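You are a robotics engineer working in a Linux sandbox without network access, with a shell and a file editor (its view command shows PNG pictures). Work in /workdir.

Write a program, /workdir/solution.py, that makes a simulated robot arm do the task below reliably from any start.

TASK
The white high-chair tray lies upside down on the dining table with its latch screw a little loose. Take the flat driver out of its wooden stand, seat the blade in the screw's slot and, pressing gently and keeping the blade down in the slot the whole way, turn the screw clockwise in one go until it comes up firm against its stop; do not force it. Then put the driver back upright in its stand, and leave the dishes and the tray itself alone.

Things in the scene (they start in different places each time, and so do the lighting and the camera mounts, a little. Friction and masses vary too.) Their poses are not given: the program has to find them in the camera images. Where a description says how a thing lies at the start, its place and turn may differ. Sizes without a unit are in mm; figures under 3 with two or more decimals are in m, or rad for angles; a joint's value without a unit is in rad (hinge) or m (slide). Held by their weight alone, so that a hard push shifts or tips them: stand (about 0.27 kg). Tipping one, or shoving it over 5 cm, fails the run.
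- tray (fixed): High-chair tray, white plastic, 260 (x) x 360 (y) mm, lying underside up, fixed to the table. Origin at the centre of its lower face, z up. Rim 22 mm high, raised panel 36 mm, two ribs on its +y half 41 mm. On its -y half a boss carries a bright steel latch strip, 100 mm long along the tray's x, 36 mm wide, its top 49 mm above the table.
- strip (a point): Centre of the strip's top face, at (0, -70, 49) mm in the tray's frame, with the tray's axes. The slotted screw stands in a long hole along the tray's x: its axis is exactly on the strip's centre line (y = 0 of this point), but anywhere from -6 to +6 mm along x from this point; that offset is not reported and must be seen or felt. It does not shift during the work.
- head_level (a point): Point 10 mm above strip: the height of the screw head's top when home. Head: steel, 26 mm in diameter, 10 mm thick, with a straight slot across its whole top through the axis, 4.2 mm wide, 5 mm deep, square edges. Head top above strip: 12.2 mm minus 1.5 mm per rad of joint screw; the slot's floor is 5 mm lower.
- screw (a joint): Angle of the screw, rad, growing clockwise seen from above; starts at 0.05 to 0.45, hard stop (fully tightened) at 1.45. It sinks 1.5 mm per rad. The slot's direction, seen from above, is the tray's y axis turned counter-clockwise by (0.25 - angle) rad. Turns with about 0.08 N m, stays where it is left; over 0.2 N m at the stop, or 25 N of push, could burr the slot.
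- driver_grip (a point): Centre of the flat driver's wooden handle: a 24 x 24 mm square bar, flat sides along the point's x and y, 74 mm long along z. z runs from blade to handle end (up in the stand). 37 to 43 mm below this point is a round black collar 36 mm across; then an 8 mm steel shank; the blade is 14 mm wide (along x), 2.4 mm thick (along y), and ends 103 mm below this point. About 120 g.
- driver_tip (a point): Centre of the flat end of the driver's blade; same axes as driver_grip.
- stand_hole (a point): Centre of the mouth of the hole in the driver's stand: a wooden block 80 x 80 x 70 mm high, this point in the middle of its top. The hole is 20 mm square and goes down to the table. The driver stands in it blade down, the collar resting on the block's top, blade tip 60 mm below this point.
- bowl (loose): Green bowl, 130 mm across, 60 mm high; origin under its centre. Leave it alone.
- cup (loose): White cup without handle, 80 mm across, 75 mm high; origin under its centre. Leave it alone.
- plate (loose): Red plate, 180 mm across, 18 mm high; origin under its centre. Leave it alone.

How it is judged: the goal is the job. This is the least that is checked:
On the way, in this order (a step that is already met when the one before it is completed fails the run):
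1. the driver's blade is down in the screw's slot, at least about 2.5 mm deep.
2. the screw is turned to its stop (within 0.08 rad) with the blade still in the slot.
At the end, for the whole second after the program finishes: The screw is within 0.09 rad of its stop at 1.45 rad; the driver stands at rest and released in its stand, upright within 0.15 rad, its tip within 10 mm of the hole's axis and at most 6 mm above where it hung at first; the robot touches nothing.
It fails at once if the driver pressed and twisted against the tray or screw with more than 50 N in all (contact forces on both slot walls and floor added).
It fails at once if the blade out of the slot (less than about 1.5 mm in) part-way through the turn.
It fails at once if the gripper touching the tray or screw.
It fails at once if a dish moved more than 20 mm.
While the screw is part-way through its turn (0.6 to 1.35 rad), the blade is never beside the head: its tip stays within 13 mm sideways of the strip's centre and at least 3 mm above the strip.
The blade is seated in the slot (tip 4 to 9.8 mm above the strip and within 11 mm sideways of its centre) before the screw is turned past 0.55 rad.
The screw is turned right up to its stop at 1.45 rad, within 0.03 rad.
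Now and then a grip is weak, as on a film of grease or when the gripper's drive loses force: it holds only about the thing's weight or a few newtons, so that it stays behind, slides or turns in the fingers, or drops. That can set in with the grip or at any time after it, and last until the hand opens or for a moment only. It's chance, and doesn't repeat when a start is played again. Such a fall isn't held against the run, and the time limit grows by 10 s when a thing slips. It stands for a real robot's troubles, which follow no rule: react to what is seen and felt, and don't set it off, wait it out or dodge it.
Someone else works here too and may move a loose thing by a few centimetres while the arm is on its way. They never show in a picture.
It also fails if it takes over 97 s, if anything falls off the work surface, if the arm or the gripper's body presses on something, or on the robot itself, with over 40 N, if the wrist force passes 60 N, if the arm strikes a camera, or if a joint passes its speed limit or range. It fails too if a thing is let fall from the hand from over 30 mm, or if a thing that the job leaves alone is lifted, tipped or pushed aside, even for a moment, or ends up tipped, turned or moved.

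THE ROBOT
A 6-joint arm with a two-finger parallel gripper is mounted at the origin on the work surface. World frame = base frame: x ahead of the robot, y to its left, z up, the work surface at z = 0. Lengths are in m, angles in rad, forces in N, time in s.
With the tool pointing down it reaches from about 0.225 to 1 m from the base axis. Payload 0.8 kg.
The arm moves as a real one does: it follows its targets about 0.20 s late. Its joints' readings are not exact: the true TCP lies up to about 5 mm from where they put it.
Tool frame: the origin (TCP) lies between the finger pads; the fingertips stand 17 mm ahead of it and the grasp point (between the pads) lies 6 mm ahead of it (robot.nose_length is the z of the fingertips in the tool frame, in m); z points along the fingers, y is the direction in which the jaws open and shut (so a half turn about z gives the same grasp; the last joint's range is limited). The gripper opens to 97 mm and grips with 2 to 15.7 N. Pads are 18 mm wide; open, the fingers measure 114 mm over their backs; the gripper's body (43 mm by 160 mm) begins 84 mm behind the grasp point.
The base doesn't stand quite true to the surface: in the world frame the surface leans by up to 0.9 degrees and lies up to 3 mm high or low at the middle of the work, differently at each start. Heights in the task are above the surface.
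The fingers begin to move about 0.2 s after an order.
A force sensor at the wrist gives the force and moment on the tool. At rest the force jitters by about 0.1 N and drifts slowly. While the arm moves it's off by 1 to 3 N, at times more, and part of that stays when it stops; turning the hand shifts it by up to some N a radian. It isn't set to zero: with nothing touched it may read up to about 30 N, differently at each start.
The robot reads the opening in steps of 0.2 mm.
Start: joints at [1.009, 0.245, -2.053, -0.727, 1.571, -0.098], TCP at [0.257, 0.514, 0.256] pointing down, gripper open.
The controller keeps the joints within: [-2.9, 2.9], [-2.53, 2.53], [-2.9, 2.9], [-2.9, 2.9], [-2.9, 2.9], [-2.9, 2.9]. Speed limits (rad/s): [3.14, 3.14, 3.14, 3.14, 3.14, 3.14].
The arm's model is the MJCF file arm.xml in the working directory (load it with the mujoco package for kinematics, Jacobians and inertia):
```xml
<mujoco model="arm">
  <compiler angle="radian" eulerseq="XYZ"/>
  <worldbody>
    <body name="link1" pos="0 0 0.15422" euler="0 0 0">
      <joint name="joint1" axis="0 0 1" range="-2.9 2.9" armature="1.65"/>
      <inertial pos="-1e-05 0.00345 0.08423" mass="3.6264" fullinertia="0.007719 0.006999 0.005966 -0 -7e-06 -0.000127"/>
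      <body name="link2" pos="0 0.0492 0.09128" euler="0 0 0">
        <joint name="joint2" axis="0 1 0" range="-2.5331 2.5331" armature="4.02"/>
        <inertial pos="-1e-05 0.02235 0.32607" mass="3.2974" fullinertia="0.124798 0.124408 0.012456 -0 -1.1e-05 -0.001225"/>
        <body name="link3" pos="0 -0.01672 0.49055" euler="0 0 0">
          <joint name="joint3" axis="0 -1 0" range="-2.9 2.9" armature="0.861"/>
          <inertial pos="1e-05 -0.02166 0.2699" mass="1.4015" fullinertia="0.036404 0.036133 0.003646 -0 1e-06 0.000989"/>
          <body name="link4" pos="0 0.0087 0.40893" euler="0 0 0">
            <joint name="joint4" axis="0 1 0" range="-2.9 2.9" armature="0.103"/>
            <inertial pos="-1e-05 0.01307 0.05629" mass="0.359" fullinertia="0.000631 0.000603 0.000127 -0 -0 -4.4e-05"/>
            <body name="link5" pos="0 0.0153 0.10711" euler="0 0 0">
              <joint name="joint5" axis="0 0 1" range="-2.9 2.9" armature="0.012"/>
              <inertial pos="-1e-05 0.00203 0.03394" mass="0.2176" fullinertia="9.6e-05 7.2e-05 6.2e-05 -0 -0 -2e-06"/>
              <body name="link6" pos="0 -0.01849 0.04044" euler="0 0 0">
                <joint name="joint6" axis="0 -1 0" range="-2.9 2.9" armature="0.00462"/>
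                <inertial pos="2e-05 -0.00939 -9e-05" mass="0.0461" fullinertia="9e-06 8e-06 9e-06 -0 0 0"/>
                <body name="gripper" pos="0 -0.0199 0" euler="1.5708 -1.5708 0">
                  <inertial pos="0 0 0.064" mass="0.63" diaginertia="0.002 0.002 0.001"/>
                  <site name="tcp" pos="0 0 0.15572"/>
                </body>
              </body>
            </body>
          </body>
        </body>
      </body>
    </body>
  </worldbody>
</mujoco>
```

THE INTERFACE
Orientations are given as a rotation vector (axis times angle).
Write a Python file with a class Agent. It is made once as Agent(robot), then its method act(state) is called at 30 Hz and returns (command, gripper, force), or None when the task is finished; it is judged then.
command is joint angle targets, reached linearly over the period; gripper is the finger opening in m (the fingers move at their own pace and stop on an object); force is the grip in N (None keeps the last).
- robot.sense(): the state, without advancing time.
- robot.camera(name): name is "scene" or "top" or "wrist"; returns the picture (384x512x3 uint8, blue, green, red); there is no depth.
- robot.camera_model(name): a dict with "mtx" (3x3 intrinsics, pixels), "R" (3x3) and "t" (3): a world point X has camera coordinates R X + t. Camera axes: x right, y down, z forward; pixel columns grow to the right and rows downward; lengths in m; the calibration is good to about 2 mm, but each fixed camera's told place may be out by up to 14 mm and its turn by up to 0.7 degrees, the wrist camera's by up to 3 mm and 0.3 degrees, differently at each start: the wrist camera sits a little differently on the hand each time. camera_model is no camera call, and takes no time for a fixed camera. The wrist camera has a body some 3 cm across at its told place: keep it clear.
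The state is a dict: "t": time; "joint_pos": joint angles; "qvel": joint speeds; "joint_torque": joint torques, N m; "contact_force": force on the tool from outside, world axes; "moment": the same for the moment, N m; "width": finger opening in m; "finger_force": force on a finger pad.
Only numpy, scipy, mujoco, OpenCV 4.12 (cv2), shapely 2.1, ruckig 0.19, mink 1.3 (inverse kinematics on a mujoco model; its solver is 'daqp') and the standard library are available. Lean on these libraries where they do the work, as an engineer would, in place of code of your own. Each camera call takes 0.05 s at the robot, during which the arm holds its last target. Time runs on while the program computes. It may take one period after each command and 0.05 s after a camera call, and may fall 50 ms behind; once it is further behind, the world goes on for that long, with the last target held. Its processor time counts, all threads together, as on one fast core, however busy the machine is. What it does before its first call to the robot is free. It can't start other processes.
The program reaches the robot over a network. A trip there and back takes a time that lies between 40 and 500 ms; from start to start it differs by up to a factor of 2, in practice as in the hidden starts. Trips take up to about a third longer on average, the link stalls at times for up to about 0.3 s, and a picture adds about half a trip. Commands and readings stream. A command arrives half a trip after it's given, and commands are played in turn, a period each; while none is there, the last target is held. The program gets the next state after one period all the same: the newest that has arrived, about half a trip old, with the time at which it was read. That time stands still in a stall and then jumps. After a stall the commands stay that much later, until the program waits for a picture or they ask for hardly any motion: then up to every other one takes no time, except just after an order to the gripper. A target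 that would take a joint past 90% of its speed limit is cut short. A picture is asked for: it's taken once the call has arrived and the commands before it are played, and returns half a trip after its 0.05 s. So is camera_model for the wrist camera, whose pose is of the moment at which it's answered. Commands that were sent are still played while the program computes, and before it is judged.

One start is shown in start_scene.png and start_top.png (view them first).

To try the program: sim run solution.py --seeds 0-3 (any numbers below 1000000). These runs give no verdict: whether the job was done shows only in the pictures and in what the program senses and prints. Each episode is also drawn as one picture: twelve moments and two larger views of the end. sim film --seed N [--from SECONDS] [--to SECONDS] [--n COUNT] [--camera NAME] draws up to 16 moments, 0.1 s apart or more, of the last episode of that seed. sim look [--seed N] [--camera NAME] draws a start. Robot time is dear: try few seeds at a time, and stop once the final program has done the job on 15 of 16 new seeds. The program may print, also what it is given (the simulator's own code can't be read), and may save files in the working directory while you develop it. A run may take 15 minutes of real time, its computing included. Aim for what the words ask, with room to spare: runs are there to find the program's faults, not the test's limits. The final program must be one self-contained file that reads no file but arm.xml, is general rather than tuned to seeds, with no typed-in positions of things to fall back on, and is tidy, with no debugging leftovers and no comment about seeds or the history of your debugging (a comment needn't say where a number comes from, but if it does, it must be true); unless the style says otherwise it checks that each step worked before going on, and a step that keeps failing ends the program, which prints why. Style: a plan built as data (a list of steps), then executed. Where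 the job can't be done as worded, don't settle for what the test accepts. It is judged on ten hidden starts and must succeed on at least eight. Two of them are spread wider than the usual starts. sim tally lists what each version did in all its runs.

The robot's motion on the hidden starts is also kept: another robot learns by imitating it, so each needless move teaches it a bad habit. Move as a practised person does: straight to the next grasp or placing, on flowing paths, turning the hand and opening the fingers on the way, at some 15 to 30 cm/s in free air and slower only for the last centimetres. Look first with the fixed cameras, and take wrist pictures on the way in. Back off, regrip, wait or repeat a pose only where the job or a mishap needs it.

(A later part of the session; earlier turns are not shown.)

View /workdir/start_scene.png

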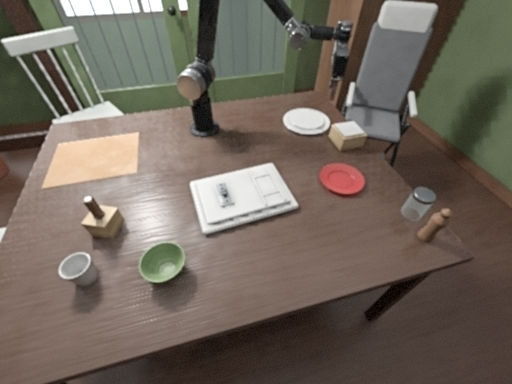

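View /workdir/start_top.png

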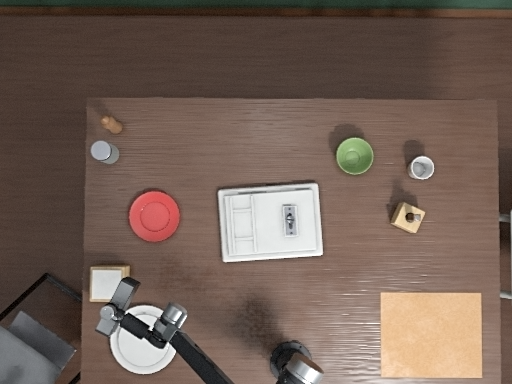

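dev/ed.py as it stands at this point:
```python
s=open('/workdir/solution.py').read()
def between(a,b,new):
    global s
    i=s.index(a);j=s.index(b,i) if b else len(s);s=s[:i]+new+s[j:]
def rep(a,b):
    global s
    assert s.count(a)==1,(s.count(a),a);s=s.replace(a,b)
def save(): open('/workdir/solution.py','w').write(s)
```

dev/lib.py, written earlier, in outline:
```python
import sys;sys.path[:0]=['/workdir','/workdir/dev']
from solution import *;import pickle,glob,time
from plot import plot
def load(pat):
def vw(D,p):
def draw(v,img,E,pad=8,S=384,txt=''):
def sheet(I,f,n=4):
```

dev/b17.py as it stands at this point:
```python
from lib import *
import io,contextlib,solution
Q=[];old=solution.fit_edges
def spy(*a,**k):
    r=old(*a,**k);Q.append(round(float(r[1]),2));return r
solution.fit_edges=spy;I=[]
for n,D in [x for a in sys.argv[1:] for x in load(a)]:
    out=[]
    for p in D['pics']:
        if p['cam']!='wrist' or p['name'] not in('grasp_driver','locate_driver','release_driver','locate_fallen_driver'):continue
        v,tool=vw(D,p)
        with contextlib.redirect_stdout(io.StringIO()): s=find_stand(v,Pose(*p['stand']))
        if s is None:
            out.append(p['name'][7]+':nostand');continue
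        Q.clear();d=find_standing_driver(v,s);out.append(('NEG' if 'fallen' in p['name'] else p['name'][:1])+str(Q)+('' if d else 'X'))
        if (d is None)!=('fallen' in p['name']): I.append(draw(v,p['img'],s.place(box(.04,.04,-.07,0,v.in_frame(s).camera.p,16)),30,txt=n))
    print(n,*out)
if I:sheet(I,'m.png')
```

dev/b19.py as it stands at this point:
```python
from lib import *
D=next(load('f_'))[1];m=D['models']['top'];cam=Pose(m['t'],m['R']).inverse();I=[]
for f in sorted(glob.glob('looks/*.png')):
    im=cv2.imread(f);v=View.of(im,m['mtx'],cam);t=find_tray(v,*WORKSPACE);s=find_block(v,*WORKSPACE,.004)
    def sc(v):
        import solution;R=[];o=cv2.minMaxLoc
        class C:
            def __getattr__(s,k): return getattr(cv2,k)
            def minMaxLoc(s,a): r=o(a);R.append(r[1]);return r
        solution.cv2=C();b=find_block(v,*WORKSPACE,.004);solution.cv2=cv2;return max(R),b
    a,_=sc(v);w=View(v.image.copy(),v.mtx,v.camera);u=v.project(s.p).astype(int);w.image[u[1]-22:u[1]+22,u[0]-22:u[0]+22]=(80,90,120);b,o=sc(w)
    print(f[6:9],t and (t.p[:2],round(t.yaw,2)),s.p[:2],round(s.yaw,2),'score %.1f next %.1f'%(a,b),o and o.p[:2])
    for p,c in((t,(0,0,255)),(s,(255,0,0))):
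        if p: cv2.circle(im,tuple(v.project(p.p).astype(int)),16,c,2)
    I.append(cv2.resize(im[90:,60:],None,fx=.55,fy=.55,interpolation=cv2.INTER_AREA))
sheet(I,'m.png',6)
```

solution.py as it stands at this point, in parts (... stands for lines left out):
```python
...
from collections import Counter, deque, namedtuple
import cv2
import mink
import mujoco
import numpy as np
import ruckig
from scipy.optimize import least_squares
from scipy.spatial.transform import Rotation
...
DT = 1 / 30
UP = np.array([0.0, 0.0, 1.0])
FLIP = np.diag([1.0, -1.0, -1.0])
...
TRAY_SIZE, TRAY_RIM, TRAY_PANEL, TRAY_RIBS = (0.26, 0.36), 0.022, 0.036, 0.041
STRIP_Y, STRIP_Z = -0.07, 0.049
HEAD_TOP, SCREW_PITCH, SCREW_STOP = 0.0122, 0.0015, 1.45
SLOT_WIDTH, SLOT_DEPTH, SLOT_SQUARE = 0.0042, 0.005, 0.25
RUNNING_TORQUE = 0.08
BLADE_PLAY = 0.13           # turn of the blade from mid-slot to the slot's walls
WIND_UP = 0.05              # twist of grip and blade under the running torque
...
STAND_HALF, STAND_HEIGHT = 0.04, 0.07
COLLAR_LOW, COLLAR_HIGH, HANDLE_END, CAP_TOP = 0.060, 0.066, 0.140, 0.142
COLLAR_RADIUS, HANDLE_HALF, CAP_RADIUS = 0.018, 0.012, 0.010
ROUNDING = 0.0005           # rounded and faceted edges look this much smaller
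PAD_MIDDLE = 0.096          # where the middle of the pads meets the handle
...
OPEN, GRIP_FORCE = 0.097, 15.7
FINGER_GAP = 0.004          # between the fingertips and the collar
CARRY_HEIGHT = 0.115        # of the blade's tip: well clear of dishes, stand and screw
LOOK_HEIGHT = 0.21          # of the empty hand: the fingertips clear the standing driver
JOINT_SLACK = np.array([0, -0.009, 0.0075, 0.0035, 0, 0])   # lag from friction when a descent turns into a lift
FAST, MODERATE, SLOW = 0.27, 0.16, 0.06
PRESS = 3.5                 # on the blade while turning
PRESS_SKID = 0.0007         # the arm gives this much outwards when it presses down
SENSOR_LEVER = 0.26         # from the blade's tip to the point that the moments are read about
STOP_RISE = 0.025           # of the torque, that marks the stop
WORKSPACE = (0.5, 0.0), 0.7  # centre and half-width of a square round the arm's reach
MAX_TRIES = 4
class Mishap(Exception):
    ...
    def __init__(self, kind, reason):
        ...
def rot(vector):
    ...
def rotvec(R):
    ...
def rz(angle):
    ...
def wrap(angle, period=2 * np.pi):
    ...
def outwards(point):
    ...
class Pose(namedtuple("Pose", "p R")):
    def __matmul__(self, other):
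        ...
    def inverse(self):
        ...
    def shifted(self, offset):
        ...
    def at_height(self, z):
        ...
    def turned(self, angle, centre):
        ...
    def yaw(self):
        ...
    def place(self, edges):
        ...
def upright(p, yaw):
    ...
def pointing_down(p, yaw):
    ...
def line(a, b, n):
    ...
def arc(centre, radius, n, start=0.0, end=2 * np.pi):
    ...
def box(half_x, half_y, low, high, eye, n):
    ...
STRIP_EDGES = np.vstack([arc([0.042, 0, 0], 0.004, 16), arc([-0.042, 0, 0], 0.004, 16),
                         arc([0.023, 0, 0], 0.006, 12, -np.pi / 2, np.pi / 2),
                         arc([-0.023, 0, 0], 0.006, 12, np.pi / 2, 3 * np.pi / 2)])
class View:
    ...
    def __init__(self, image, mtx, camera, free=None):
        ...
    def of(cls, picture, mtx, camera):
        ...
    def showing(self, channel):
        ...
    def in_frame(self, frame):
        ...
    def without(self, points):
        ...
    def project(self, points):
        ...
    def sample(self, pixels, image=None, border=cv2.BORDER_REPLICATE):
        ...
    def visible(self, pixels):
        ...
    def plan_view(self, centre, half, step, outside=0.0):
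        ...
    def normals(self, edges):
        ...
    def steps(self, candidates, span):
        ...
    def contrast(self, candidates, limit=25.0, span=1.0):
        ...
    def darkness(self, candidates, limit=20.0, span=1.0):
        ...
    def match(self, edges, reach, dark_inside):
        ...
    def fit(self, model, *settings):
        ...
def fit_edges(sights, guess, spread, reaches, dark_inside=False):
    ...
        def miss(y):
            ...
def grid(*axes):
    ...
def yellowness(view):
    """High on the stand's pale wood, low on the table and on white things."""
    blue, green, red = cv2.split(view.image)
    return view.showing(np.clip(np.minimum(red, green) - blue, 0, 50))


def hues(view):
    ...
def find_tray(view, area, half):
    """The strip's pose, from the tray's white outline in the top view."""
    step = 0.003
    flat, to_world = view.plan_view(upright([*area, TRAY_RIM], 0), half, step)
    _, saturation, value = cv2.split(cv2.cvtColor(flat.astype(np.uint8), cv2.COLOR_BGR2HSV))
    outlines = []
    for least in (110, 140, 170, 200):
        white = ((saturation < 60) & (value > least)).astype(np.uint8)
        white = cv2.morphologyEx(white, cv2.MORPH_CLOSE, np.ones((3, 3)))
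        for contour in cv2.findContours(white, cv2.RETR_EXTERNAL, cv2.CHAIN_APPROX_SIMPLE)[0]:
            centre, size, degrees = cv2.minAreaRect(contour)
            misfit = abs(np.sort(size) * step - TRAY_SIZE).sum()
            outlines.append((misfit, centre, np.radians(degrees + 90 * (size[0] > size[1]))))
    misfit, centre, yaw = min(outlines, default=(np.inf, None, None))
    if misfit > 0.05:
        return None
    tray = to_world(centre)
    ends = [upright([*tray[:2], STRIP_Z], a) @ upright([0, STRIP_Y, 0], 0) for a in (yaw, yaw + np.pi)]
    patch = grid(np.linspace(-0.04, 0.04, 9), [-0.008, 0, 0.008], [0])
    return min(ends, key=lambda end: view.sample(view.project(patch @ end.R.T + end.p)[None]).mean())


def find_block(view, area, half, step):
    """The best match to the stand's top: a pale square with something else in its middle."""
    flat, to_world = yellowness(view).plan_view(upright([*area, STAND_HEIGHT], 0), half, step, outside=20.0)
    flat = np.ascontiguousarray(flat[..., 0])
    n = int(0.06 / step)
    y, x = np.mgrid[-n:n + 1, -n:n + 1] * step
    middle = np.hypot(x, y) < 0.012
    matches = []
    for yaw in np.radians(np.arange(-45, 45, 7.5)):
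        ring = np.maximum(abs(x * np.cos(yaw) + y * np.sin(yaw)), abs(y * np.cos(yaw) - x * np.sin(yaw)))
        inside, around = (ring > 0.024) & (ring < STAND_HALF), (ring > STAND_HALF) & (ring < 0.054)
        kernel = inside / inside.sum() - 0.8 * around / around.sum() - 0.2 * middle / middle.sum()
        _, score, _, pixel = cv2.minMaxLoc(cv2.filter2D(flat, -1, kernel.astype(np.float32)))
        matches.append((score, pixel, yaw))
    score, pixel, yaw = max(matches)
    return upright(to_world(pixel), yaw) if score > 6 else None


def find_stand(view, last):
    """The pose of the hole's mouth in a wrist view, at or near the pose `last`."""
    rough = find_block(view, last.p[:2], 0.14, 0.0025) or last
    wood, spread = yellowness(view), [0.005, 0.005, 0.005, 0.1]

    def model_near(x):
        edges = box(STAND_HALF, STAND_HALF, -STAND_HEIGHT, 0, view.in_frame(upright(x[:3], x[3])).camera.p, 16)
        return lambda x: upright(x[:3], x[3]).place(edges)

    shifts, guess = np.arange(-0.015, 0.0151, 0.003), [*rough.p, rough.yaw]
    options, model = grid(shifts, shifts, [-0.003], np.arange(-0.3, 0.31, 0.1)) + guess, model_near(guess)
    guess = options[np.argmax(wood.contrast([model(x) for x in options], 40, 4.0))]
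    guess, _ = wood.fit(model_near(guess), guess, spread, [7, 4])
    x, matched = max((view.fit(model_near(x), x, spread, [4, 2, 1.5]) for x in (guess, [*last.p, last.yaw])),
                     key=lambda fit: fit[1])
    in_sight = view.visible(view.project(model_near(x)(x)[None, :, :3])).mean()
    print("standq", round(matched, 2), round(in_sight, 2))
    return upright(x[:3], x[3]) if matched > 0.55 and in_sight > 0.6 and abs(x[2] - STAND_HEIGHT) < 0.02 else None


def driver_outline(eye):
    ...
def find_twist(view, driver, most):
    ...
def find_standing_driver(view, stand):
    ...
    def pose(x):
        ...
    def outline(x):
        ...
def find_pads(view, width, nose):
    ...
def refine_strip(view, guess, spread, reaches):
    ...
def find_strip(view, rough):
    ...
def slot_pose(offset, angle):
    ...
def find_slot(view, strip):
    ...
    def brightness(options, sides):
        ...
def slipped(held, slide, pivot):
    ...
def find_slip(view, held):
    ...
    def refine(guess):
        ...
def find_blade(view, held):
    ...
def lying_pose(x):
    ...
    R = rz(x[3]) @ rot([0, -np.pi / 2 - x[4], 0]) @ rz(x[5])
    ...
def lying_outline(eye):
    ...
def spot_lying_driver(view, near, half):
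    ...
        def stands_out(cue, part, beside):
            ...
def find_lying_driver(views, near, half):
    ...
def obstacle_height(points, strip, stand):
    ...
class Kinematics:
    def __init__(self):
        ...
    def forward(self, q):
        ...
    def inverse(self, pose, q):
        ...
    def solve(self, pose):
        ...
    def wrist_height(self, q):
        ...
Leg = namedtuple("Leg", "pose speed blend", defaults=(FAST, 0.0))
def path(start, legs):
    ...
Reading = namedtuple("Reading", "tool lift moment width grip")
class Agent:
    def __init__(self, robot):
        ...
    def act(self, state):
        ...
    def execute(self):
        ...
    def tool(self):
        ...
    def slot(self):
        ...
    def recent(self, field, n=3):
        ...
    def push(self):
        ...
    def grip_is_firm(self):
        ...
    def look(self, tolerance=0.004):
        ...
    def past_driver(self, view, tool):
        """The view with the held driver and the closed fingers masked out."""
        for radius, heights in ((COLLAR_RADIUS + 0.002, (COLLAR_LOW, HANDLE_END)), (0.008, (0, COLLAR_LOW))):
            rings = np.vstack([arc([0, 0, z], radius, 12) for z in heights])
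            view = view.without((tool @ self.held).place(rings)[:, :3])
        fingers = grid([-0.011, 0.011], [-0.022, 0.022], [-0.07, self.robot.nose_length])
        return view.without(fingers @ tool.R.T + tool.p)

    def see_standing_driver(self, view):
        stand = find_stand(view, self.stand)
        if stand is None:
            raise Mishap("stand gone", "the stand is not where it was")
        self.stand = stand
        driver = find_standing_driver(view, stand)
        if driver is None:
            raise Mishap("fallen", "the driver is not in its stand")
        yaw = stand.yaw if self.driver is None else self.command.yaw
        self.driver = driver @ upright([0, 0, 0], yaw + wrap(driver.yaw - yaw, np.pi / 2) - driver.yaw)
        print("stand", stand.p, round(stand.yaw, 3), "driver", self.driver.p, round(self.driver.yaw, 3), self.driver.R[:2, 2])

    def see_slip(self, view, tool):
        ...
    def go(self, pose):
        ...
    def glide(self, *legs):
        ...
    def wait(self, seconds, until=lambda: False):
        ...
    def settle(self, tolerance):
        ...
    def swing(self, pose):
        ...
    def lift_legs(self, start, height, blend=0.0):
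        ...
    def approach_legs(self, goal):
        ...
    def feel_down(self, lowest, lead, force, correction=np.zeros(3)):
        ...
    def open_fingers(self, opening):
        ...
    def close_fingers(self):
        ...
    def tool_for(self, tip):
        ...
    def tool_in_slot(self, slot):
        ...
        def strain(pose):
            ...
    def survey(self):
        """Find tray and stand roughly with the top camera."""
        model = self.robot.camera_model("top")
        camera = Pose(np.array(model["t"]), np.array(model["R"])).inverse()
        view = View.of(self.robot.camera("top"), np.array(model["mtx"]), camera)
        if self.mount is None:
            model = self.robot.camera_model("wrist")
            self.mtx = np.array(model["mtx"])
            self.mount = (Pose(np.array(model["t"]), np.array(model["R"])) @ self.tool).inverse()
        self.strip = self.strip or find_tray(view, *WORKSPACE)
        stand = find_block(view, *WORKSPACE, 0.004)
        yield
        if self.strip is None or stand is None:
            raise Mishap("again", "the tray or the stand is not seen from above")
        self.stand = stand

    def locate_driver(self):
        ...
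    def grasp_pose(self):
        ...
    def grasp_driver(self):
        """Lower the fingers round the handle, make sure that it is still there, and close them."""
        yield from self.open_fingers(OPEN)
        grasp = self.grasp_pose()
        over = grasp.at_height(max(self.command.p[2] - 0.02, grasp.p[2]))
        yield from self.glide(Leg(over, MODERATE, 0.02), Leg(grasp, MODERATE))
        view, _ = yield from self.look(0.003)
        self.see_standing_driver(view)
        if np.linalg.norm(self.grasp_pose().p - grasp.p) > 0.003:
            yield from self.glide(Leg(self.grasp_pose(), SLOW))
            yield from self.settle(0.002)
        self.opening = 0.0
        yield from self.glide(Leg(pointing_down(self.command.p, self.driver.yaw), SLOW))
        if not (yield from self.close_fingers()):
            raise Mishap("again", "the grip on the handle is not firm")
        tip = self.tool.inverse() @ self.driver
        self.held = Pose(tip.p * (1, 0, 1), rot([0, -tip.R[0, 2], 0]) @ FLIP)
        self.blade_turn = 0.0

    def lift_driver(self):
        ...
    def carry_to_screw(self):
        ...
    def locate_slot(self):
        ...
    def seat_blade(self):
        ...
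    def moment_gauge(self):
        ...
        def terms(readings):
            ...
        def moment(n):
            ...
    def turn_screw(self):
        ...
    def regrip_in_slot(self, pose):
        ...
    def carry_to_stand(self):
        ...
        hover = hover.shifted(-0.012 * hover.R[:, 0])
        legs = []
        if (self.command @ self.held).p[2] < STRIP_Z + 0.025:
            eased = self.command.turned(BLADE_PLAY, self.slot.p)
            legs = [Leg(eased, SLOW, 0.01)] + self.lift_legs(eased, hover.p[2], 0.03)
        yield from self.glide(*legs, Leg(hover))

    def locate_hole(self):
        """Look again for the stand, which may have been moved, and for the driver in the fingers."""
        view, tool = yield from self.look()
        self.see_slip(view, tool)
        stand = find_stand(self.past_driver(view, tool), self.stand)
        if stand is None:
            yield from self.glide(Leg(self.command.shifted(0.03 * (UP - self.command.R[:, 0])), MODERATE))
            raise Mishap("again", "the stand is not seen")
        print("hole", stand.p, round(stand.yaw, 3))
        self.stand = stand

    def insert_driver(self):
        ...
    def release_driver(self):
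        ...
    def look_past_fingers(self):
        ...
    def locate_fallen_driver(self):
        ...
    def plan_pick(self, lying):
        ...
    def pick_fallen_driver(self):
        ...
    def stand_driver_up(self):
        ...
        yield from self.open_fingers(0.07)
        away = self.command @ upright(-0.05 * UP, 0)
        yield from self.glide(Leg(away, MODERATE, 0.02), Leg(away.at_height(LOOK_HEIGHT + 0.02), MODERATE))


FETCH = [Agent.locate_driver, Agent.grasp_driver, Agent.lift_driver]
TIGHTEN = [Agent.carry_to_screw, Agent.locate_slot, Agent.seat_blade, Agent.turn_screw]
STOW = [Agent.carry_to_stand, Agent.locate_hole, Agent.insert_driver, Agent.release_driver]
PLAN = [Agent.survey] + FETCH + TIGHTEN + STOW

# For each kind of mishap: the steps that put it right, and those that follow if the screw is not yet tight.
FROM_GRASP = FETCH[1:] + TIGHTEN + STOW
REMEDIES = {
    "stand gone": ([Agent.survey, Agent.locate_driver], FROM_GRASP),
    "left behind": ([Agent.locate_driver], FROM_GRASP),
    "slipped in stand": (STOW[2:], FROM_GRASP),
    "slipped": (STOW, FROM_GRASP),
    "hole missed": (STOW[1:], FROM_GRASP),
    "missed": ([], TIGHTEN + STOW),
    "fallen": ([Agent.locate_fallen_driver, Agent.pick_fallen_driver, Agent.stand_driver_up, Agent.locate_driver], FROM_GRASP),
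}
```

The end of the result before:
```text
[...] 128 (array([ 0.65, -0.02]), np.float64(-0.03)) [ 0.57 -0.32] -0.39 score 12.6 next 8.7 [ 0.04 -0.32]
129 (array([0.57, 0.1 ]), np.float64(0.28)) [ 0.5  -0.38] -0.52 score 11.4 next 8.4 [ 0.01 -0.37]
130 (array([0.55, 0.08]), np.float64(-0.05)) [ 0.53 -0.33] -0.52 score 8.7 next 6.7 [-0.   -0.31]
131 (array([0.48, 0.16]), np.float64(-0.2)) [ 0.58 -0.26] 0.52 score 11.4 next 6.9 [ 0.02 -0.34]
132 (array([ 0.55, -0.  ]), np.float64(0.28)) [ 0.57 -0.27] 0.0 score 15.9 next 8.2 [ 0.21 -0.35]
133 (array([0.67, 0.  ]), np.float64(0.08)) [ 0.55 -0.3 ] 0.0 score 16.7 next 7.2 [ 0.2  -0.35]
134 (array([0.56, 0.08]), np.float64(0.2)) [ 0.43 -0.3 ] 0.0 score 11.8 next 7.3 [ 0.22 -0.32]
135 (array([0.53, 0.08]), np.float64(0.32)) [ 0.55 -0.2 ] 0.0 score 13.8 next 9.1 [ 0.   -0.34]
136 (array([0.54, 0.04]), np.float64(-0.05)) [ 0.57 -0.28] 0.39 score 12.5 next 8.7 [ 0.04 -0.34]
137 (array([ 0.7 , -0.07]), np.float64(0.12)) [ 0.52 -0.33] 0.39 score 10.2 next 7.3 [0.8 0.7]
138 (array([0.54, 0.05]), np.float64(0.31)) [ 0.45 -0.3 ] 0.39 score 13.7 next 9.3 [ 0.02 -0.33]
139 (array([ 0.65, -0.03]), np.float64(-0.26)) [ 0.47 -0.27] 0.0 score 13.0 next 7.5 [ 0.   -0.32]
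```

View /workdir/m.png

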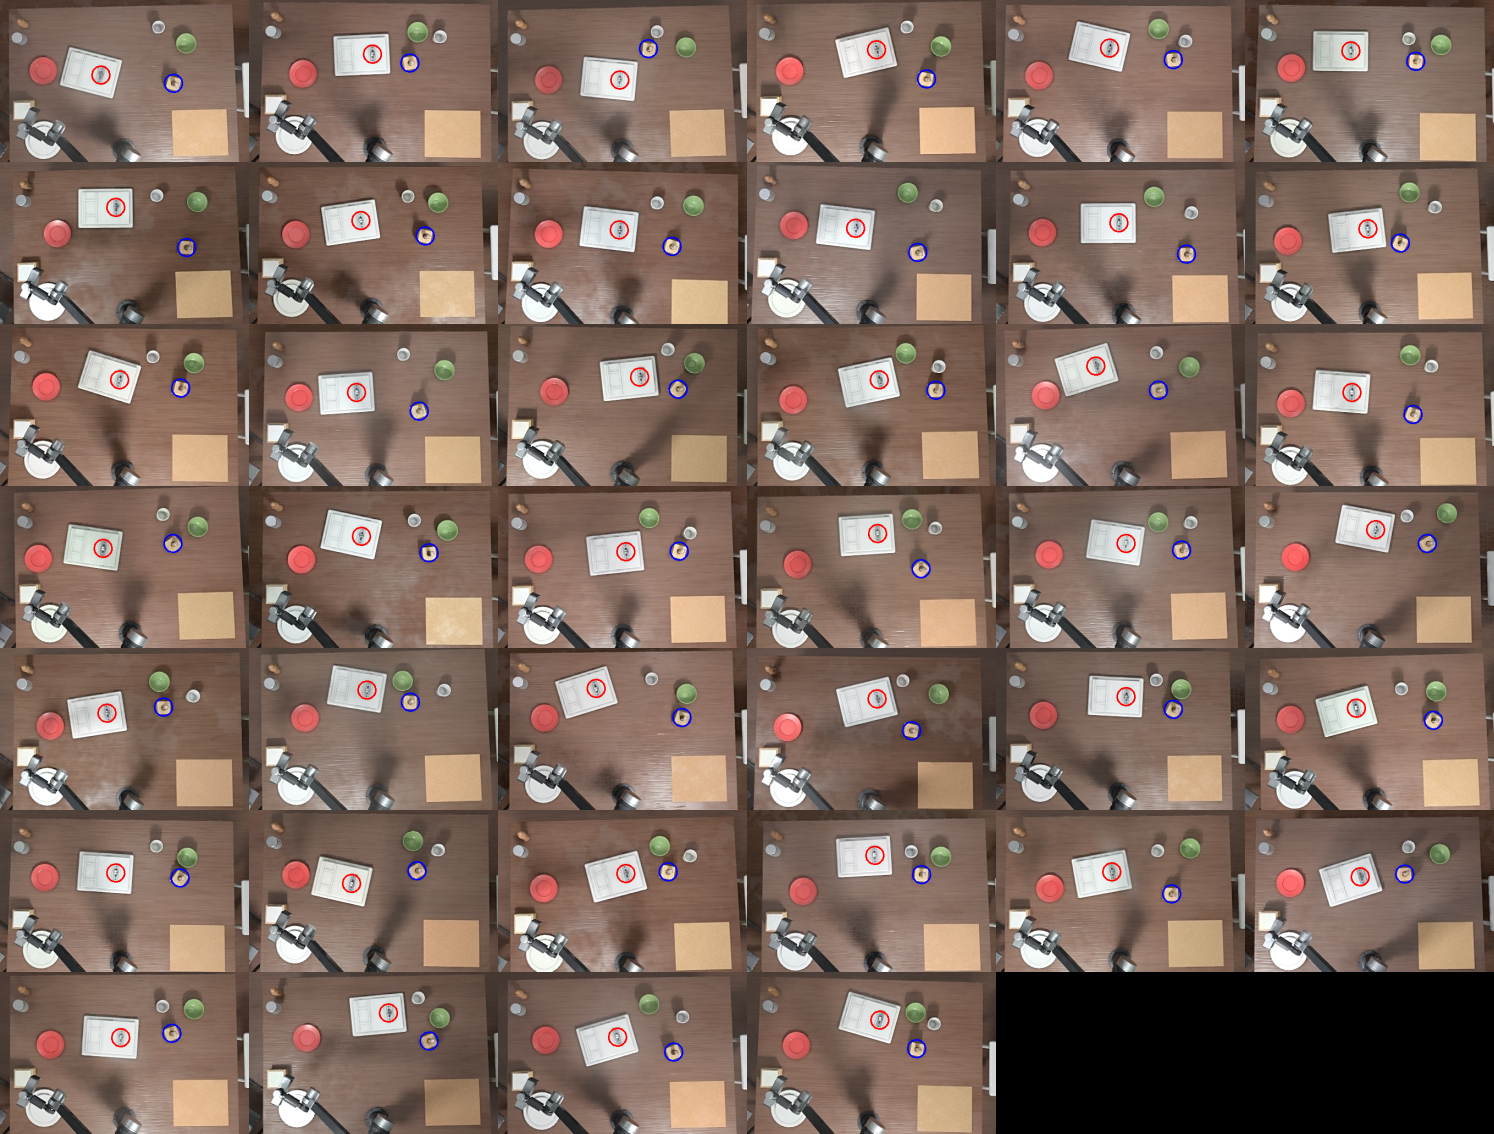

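```bash
cd /workdir; cat > dev/edit8.py <<'E'
from ed import *
between("def find_block(","def find_stand(",'''def find_block(view, area, half, step):
    """The best match to the stand's top: a pale square, free on at least three sides, with something in its middle."""
    wood, matches = yellowness(view), []
    wood = View(wood.image[..., :1], wood.mtx, wood.camera, wood.free)
    for yaw in np.radians(np.arange(-45, 45, 7.5)):
        flat, to_world = wood.plan_view(upright([*area, STAND_HEIGHT], yaw), half, step, outside=20.0)

        def mean(width, height):
            return cv2.blur(flat, tuple(2 * round(side / step / 2) + 1 for side in (width, height)))

        def beside(distance):
            bands, n = (mean(0.06, 0.008), mean(0.008, 0.06)), round(distance / step)
            return np.array([np.roll(bands[axis], shift, axis) for axis in (0, 1) for shift in (-n, n)])

        rim = beside(0.032)
        score = (0.5 * (rim.mean(axis=0) + rim.min(axis=0)) - 0.4 * beside(0.048).mean(axis=0)
                 - 0.4 * np.sort(beside(0.068), axis=0)[2] - 0.2 * mean(0.024, 0.024))
        _, best, _, pixel = cv2.minMaxLoc(score)
        matches.append((best, upright(to_world(pixel), yaw)))
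    score, pose = max(matches, key=lambda match: match[0])
    return pose if score > 4 else None


''')
rep("np.clip(np.minimum(red, green) - blue, 0, 50)","np.clip(np.minimum(green, 3 * red - 2 * green) - blue, 0, 50)")
rep("low on the table and on white things","low on the table and on white, red or green things")
between("    step = 0.003\n    flat, to_world = view.plan_view(upright([*area, TRAY_RIM]","    misfit, centre, yaw = min(",'''    step, peel = 0.003, 0.045       # peeling the outlines parts the tray from a cup beside it
    flat, to_world = view.plan_view(upright([*area, TRAY_RIM], 0), half, step)
    _, saturation, value = cv2.split(cv2.cvtColor(flat.astype(np.uint8), cv2.COLOR_BGR2HSV))

    def contours(mask):
        return cv2.findContours(mask.astype(np.uint8), cv2.RETR_EXTERNAL, cv2.CHAIN_APPROX_SIMPLE)[0]

    outlines = []
    for least in (110, 140, 170, 200):
        white = ((saturation < 60) & (value > least)).astype(np.uint8)
        white = cv2.morphologyEx(white, cv2.MORPH_CLOSE, np.ones((3, 3)))
        cv2.drawContours(white, contours(white), -1, 1, cv2.FILLED)
        for core in contours(cv2.distanceTransform(white, cv2.DIST_L2, 5) > peel / step):
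            centre, size, degrees = cv2.minAreaRect(core)
            misfit = abs(np.sort(size) * step + 2 * peel - TRAY_SIZE).sum()
            outlines.append((misfit, centre, np.radians(degrees + 90 * (size[0] > size[1]))))
''')
rep("    def see_standing_driver(self, view):",'    def see_standing_driver(self, view, if_missing="fallen"):')
rep('raise Mishap("fallen", "the driver is not in its stand")','raise Mishap(if_missing, "the driver is not seen in its stand")')
rep('''        view, _ = yield from self.look(0.003)
        self.see_standing_driver(view)''','''        view, _ = yield from self.look(0.003)
        self.see_standing_driver(view, if_missing="left behind")''')
rep('''        self.strip = self.strip or''','''        self.strip = self.strip or''')
save()
E
(cd dev; python edit8.py); python dev/b19.py | awk '{$1=$1};1'; python dev/b17.py a_ b_ e_ f_ | grep -e X -e nostand | cut -c1-120
cat > dev/b20.py <<'E'
from lib import *
import io,contextlib,solution
R=[];o=cv2.minMaxLoc
class C:
    def __getattr__(s,k): return getattr(cv2,k)
    def minMaxLoc(s,a): r=o(a);R.append(r[1]);return r
solution.cv2=C()
for n,D in [x for a in sys.argv[1:] for x in load(a)]:
    out=[];S=Pose(*D['pics'][-1]['stand'])
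    for p in D['pics']:
        if p['name'] in('grasp_driver','locate_driver','release_driver','locate_hole'):
            v,tool=vw(D,p)
            if p['name']=='locate_hole':
                a=Agent.__new__(Agent);a.held=Pose(*p['held']);a.robot=type('R',(),{'nose_length':.017});v=a.past_driver(v,tool)
            R.clear();b=find_block(v,p['stand'][0][:2],.14,.0025);out.append('| %.0f '%max(R)+('None' if b is None else '%.0fmm %.2f'%(np.linalg.norm((b.p-S.p)[:2])*1e3,wrap(b.yaw-S.yaw,np.pi/2))))
    print(n,*out)
E
python dev/b20.py b_ f_ d_98
```

```text
100 (array([0.47, 0.17]), np.float64(-0.22)) [ 0.43 -0.29] -0.26 score 16.0 next 7.2 [ 0.03 -0.34]
101 (array([0.61, 0.03]), np.float64(0.07)) [ 0.56 -0.21] 0.26 score 16.8 next 6.6 [ 0.23 -0.6 ]
102 (array([0.45, 0.04]), np.float64(-0.07)) [ 0.64 -0.14] 0.0 score 17.2 next 6.2 [ 1.33 -0.11]
103 (array([ 0.64, -0.01]), np.float64(0.26)) [ 0.46 -0.33] -0.13 score 17.0 next 5.8 [ 0.04 -0.34]
104 (array([0.65, 0.09]), np.float64(-0.21)) [ 0.58 -0.32] 0.0 score 13.8 next 6.7 [0.03 0.7 ]
105 (array([0.63, 0.14]), np.float64(-0.0)) [ 0.57 -0.27] -0.13 score 15.1 next 7.0 [ 0.21 -0.6 ]
106 (array([0.67, 0.08]), np.float64(0.03)) [ 0.42 -0.38] 0.0 score 8.7 next 6.4 [-0.05 0.38]
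107 (array([0.58, 0.1 ]), np.float64(0.17)) [ 0.49 -0.31] -0.26 score 14.2 next 6.7 [ 0.04 -0.33]
108 (array([0.52, 0.04]), np.float64(-0.09)) [ 0.43 -0.29] -0.26 score 16.8 next 7.8 [ 0.18 -0.58]
109 (array([0.53, 0.12]), np.float64(-0.1)) [ 0.39 -0.27] 0.26 score 13.8 next 6.3 [ 0.01 -0.32]
110 (array([0.57, 0.03]), np.float64(0.03)) [ 0.38 -0.4 ] 0.0 score 10.1 next 7.2 [ 0.21 -0.61]
111 (array([0.53, 0.03]), np.float64(0.13)) [ 0.44 -0.17] -0.39 score 15.4 next 8.1 [-0.05 0.39]
112 (array([0.6 , 0.05]), np.float64(-0.28)) [ 0.55 -0.34] -0.26 score 12.0 next 5.9 [ 1.33 -0.11]
113 (array([0.52, 0.13]), np.float64(0.09)) [ 0.41 -0.27] 0.39 score 13.7 next 6.1 [ 0.21 -0.61]
114 (array([ 0.62, -0.09]), np.float64(0.13)) [ 0.55 -0.33] -0.65 score 15.7 next 6.1 [ 1.34 -0.1 ]
115 (array([ 0.6 , -0.03]), np.float64(0.23)) [ 0.54 -0.39] 0.0 score 12.4 next 7.1 [-0.04 0.39]
116 (array([0.69, 0.18]), np.float64(0.32)) [ 0.54 -0.22] 0.13 score 10.1 next 5.8 [ 0.04 -0.35]
117 (array([0.52, 0.13]), np.float64(-0.05)) [ 0.39 -0.26] -0.26 score 13.4 next 7.2 [-0.06 0.39]
118 (array([0.55, 0.16]), np.float64(-0.12)) [ 0.59 -0.29] 0.65 score 13.2 next 6.3 [ 0.26 -0.62]
119 (array([0.64, 0.1 ]), np.float64(-0.19)) [ 0.54 -0.33] 0.13 score 15.0 next 6.4 [ 0.22 -0.61]
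120 (array([ 0.54, -0. ]), np.float64(0.13)) [ 0.55 -0.34] -0.39 score 13.7 next 5.8 [ 0.03 -0.34]
121 (array([ 0.65, -0.02]), np.float64(0.09)) [ 0.43 -0.3 ] -0.79 score 10.6 next 4.6 [ 0.68 -0.16]
122 (array([ 0.59, -0.02]), np.float64(-0.12)) [ 0.55 -0.37] 0.26 score 9.5 next 5.7 [1.33 0.01]
123 (array([ 0.68, -0.02]), np.float64(-0.17)) [ 0.6 -0.35] 0.65 score 10.0 next 5.8 [1.33 0.01]
124 (array([0.54, 0.13]), np.float64(0.18)) [ 0.58 -0.23] 0.0 score 15.4 next 7.8 [0.18 0.69]
125 (array([0.69, 0.06]), np.float64(-0.14)) [ 0.62 -0.21] 0.0 score 15.1 next 5.9 [ 1.34 -0.11]
126 (array([0.7 , 0.19]), np.float64(0.32)) [ 0.52 -0.36] -0.26 score 12.8 next 6.0 [1.33 0.01]
127 (array([ 0.63, -0.01]), np.float64(0.26)) [ 0.44 -0.23] -0.13 score 11.9 next 5.6 [ 0.2 -0.33]
128 (array([ 0.65, -0.02]), np.float64(-0.04)) [ 0.57 -0.31] -0.39 score 14.5 next 6.5 [ 0.05 -0.34]
129 (array([0.57, 0.1 ]), np.float64(0.28)) [ 0.5 -0.39] -0.52 score 13.3 next 7.8 [ 0.22 -0.61]
130 (array([0.55, 0.08]), np.float64(-0.05)) [ 0.53 -0.33] -0.52 score 9.6 next 5.1 [-0. -0.32]
131 (array([0.48, 0.16]), np.float64(-0.2)) [ 0.57 -0.26] 0.52 score 13.3 next 6.0 [ 1.34 -0.1 ]
132 (array([ 0.55, -0. ]), np.float64(0.28)) [ 0.57 -0.27] -0.13 score 17.2 next 7.8 [ 0.21 -0.61]
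133 (array([0.67, 0. ]), np.float64(0.08)) [ 0.55 -0.29] -0.13 score 17.0 next 8.0 [ 0.21 -0.6 ]
134 (array([0.56, 0.08]), np.float64(0.21)) [ 0.43 -0.3 ] 0.0 score 11.2 next 5.3 [ 0.22 -0.33]
135 (array([0.53, 0.08]), np.float64(0.33)) [ 0.55 -0.2 ] 0.0 score 13.9 next 6.5 [ 0.01 -0.35]
136 (array([0.54, 0.04]), np.float64(-0.05)) [ 0.57 -0.28] 0.39 score 14.0 next 6.2 [ 0.04 -0.34]
137 (array([ 0.7 , -0.07]), np.float64(0.11)) [ 0.52 -0.33] 0.39 score 11.0 next 5.9 [ 1.33 -0. ]
138 (array([0.54, 0.05]), np.float64(0.3)) [ 0.45 -0.3 ] 0.39 score 16.0 next 5.8 [ 0.03 -0.33]
139 (array([ 0.65, -0.03]), np.float64(-0.26)) [ 0.47 -0.27] -0.13 score 13.2 next 5.2 [ 0.65 -0.18]
b_101378 d:nostand g[0.78, 0.81] r[0.94, 0.95]
e_109226 l[0.97, 0.93] g[0.95, 0.84] NEG[0.19]X f:nostand l[0.84, 0.88] g[0.96, 0.83] l[0.97, 0.89] g[1.0, 0.67] r[0.97,
e_113817 l[1.0, 0.84] g[0.96, 0.79] NEG[0.0]X f:nostand f:nostand l[0.97, 0.84] g[0.92, 0.7] r[1.0, 0.84]
e_113940 l[0.91, 0.84] g[1.0, 0.8] NEG[0.19]X NEG[0.21]X NEG[0.0]X NEG[0.12]X l[0.91, 0.85] g[0.88, 0.69] r[1.0, 0.83]
e_77005 l[1.0, 0.86] g[0.96, 0.85] NEG[0.31]X NEG[0.19]X l[0.88, 0.84] g[0.84, 0.92] r[1.0, 0.87]
e_98211 l[1.0, 0.88] g[0.89, 0.79] NEG[0.24]X NEG[0.0]X l[0.97, 0.87] g[0.89, 0.81] r[1.0, 0.84]
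b_101378 | 18 133mm -0.74 | 15 8mm 0.18 | 13 7mm 0.05 | 19 149mm -0.34
b_59953 | 10 10mm -0.06 | 14 3mm -0.06 | 14 3mm 0.07 | 12 2mm 0.07
b_65304 | 10 10mm -0.07 | 14 8mm 0.06 | 13 4mm -0.07 | 11 3mm 0.06
b_87746 | 11 10mm -0.02 | 15 5mm 0.11 | 15 6mm -0.02 | 14 149mm 0.11
f_103791 | 13 8mm -0.03 | 17 3mm -0.03 | 17 6mm 0.10 | 13 10mm 0.10
f_105426 | 11 9mm -0.00 | 11 2mm -0.14 | 13 3mm -0.00 | 12 4mm -0.00
f_106243 | 12 5mm 0.07 | 14 3mm 0.07 | 13 6mm -0.06 | 10 10mm -0.06
f_106737 | 9 2mm 0.18 | 13 10mm 0.04 | 13 6mm 0.04 | 8 5mm 0.04
f_114641 | 16 2mm -0.03 | 13 7mm 0.10 | 14 5mm -0.03 | 11 3mm -0.03
f_60269 | 12 2mm 0.21 | 18 1mm 0.08 | 16 3mm 0.08 | 14 0mm 0.08
f_78783 | 11 11mm -0.03 | 15 4mm 0.10 | 15 5mm -0.03 | 11 13mm -0.17
f_92651 | 16 9mm 0.01 | 16 8mm 0.01 | 16 5mm 0.01 | 12 10mm 0.01
d_98211 | 12 10mm -0.17 | 15 0mm -0.04
```

```bash
cd /workdir; cat > dev/edit9.py <<'E'
from ed import *
between("def find_block(","def find_stand(",'''def find_block(view, area, half, step):
    """The best match to the stand's top: a pale square, free on at least three sides, with something in its middle."""
    wood = View(np.clip((yellowness(view).image[..., :1] - 13) / 14, 0, 1), view.mtx, view.camera, view.free)
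    border, matches = round(0.07 / step), []
    for yaw in np.radians(np.arange(-45, 45, 7.5)):
        flat, to_world = wood.plan_view(upright([*area, STAND_HEIGHT], yaw), half + border * step, step, outside=0.35)

        def mean(width, height):
            return cv2.blur(flat, tuple(2 * round(side / step / 2) + 1 for side in (width, height)))

        def beside(distance):
            bands, n = (mean(0.06, 0.008), mean(0.008, 0.06)), round(distance / step)
            return np.array([np.roll(bands[axis], shift, axis) for axis in (0, 1) for shift in (-n, n)])

        rim = beside(0.032)
        score = (0.6 * rim.mean(axis=0) + 0.4 * rim.min(axis=0) - 0.5 * beside(0.048).mean(axis=0)
                 - 0.4 * np.sort(beside(0.068), axis=0)[2] - 0.25 * mean(0.024, 0.024))
        _, best, _, pixel = cv2.minMaxLoc(score[border:-border, border:-border])
        matches.append((best, upright(to_world(np.add(pixel, border)), yaw)))
    score, pose = max(matches, key=lambda match: match[0])
    return pose if score > 0.2 else None


''')
rep("find_block(view, last.p[:2], 0.14, 0.0025)","find_block(view, last.p[:2], 0.1, 0.0025)")
save()
E
(cd dev; python edit9.py); sed -i 's/%.1f next %.1f/%.2f next %.2f/' dev/b19.py; sed -i "s/| %.0f /| %.2f /; s/,.14,.0025/,.1,.0025/" dev/b20.py; python dev/b19.py | sed 's/.*)) //'; python dev/b17.py a_ b_ d_ e_ f_ | grep -e '[lgr]\[[0-9., ]*\]X' -e '[dr]:nostand' | cut -c1-120; python dev/b20.py b_ f_ d_98 e_
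```

```text
[ 0.43 -0.29] -0.26 score 0.69 next 0.14 None
[ 0.56 -0.21] 0.13 score 0.68 next 0.14 None
[ 0.65 -0.14] -0.13 score 0.75 next 0.12 None
[ 0.46 -0.33] -0.13 score 0.47 next 0.19 None
[ 0.58 -0.32] 0.13 score 0.58 next 0.16 None
[ 0.57 -0.28] -0.13 score 0.61 next 0.14 None
[ 0.42 -0.38] 0.0 score 0.53 next 0.13 None
[ 0.49 -0.31] -0.13 score 0.60 next 0.16 None
[ 0.42 -0.3 ] -0.26 score 0.56 next 0.20 None
[ 0.39 -0.27] 0.26 score 0.59 next 0.15 None
[ 0.38 -0.4 ] 0.0 score 0.52 next 0.14 None
[ 0.44 -0.17] -0.39 score 0.57 next 0.12 None
[ 0.55 -0.34] -0.26 score 0.47 next 0.12 None
[ 0.41 -0.27] 0.39 score 0.62 next 0.12 None
[ 0.55 -0.34] -0.65 score 0.55 next 0.27 [0.24 0.69]
[ 0.54 -0.39] 0.0 score 0.40 next 0.20 [0.23 0.69]
[ 0.54 -0.22] 0.13 score 0.58 next 0.13 None
[ 0.39 -0.26] -0.26 score 0.52 next 0.17 None
[ 0.6  -0.29] 0.65 score 0.58 next 0.14 None
[ 0.54 -0.33] 0.13 score 0.64 next 0.16 None
[ 0.55 -0.34] -0.26 score 0.48 next 0.18 None
[ 0.43 -0.3 ] -0.65 score 0.44 next 0.11 None
[ 0.55 -0.37] 0.26 score 0.52 next 0.13 None
[ 0.59 -0.33] 0.52 score 0.48 next 0.14 None
[ 0.58 -0.23] 0.13 score 0.63 next 0.19 None
[ 0.62 -0.21] 0.0 score 0.68 next 0.13 None
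[ 0.52 -0.36] -0.39 score 0.62 next 0.13 None
[ 0.44 -0.23] -0.13 score 0.63 next 0.13 None
[ 0.57 -0.32] -0.39 score 0.65 next 0.14 None
[ 0.51 -0.39] -0.52 score 0.54 next 0.13 None
[ 0.53 -0.33] -0.52 score 0.52 next 0.11 None
[ 0.57 -0.26] 0.52 score 0.70 next 0.12 None
[ 0.57 -0.27] -0.13 score 0.50 next 0.23 [0.25 0.67]
[ 0.55 -0.3 ] 0.0 score 0.66 next 0.14 None
[ 0.43 -0.3 ] 0.0 score 0.46 next 0.15 None
[ 0.55 -0.2 ] 0.0 score 0.64 next 0.13 None
[ 0.57 -0.28] 0.39 score 0.56 next 0.14 None
[ 0.52 -0.33] 0.39 score 0.52 next 0.14 None
[ 0.45 -0.31] 0.39 score 0.69 next 0.13 None
[ 0.47 -0.27] -0.13 score 0.55 next 0.15 None
b_101378 | 0.47 1mm 0.05 | 0.52 7mm 0.05 | 0.43 5mm 0.05 | 0.38 5mm 0.05
b_59953 | 0.48 5mm -0.06 | 0.58 3mm 0.07 | 0.48 3mm 0.07 | 0.56 3mm 0.07
b_65304 | 0.56 5mm -0.07 | 0.60 8mm 0.06 | 0.50 7mm 0.06 | 0.58 3mm 0.06
b_87746 | 0.47 8mm -0.02 | 0.56 6mm -0.02 | 0.46 3mm -0.02 | 0.49 3mm -0.02
f_103791 | 0.58 8mm -0.03 | 0.67 8mm -0.03 | 0.56 6mm -0.03 | 0.54 10mm 0.10
f_105426 | 0.48 9mm -0.00 | 0.52 4mm -0.00 | 0.44 3mm -0.00 | 0.47 4mm -0.00
f_106243 | 0.30 5mm 0.07 | 0.43 10mm 0.07 | 0.30 8mm -0.06 | 0.28 12mm -0.06
f_106737 | 0.36 2mm 0.04 | 0.55 10mm 0.04 | 0.50 6mm 0.04 | 0.46 5mm 0.04
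f_114641 | 0.81 2mm -0.03 | 0.62 4mm -0.03 | 0.60 5mm 0.10 | 0.64 3mm -0.03
f_60269 | 0.57 2mm 0.08 | 0.65 3mm -0.06 | 0.50 3mm 0.08 | 0.61 0mm 0.08
f_78783 | 0.57 11mm -0.03 | 0.67 10mm -0.03 | 0.55 8mm -0.03 | 0.52 10mm -0.03
f_92651 | 0.68 12mm 0.01 | 0.70 8mm 0.01 | 0.57 5mm 0.01 | 0.53 5mm 0.01
d_98211 | 0.56 5mm -0.04 | 0.67 2mm -0.04
e_109226 | 0.68 3mm 0.03 | 0.69 5mm 0.03 | 0.61 4mm 0.03 | 0.68 3mm 0.03 | 0.61 1mm -0.10 | 0.68 4mm 0.03 | 0.58 2mm 0.03 | 0.60 2mm 0.03
e_113817 | 0.60 10mm 0.01 | 0.58 8mm 0.01 | 0.45 10mm 0.01 | 0.64 6mm 0.01 | 0.51 4mm 0.01 | 0.53 0mm 0.01
e_113940 | 0.54 4mm -0.06 | 0.52 5mm 0.07 | 0.56 0mm 0.07 | 0.61 2mm -0.06 | 0.62 2mm -0.06 | 0.61 0mm -0.06
e_77005 | 0.54 5mm -0.03 | 0.69 10mm -0.03 | 0.53 6mm -0.03 | 0.67 8mm -0.03 | 0.59 2mm -0.03 | 0.63 0mm -0.03
e_98211 | 0.56 7mm -0.04 | 0.67 5mm -0.04 | 0.61 7mm -0.04 | 0.68 2mm -0.04 | 0.59 0mm -0.04 | 0.60 0mm -0.04
```

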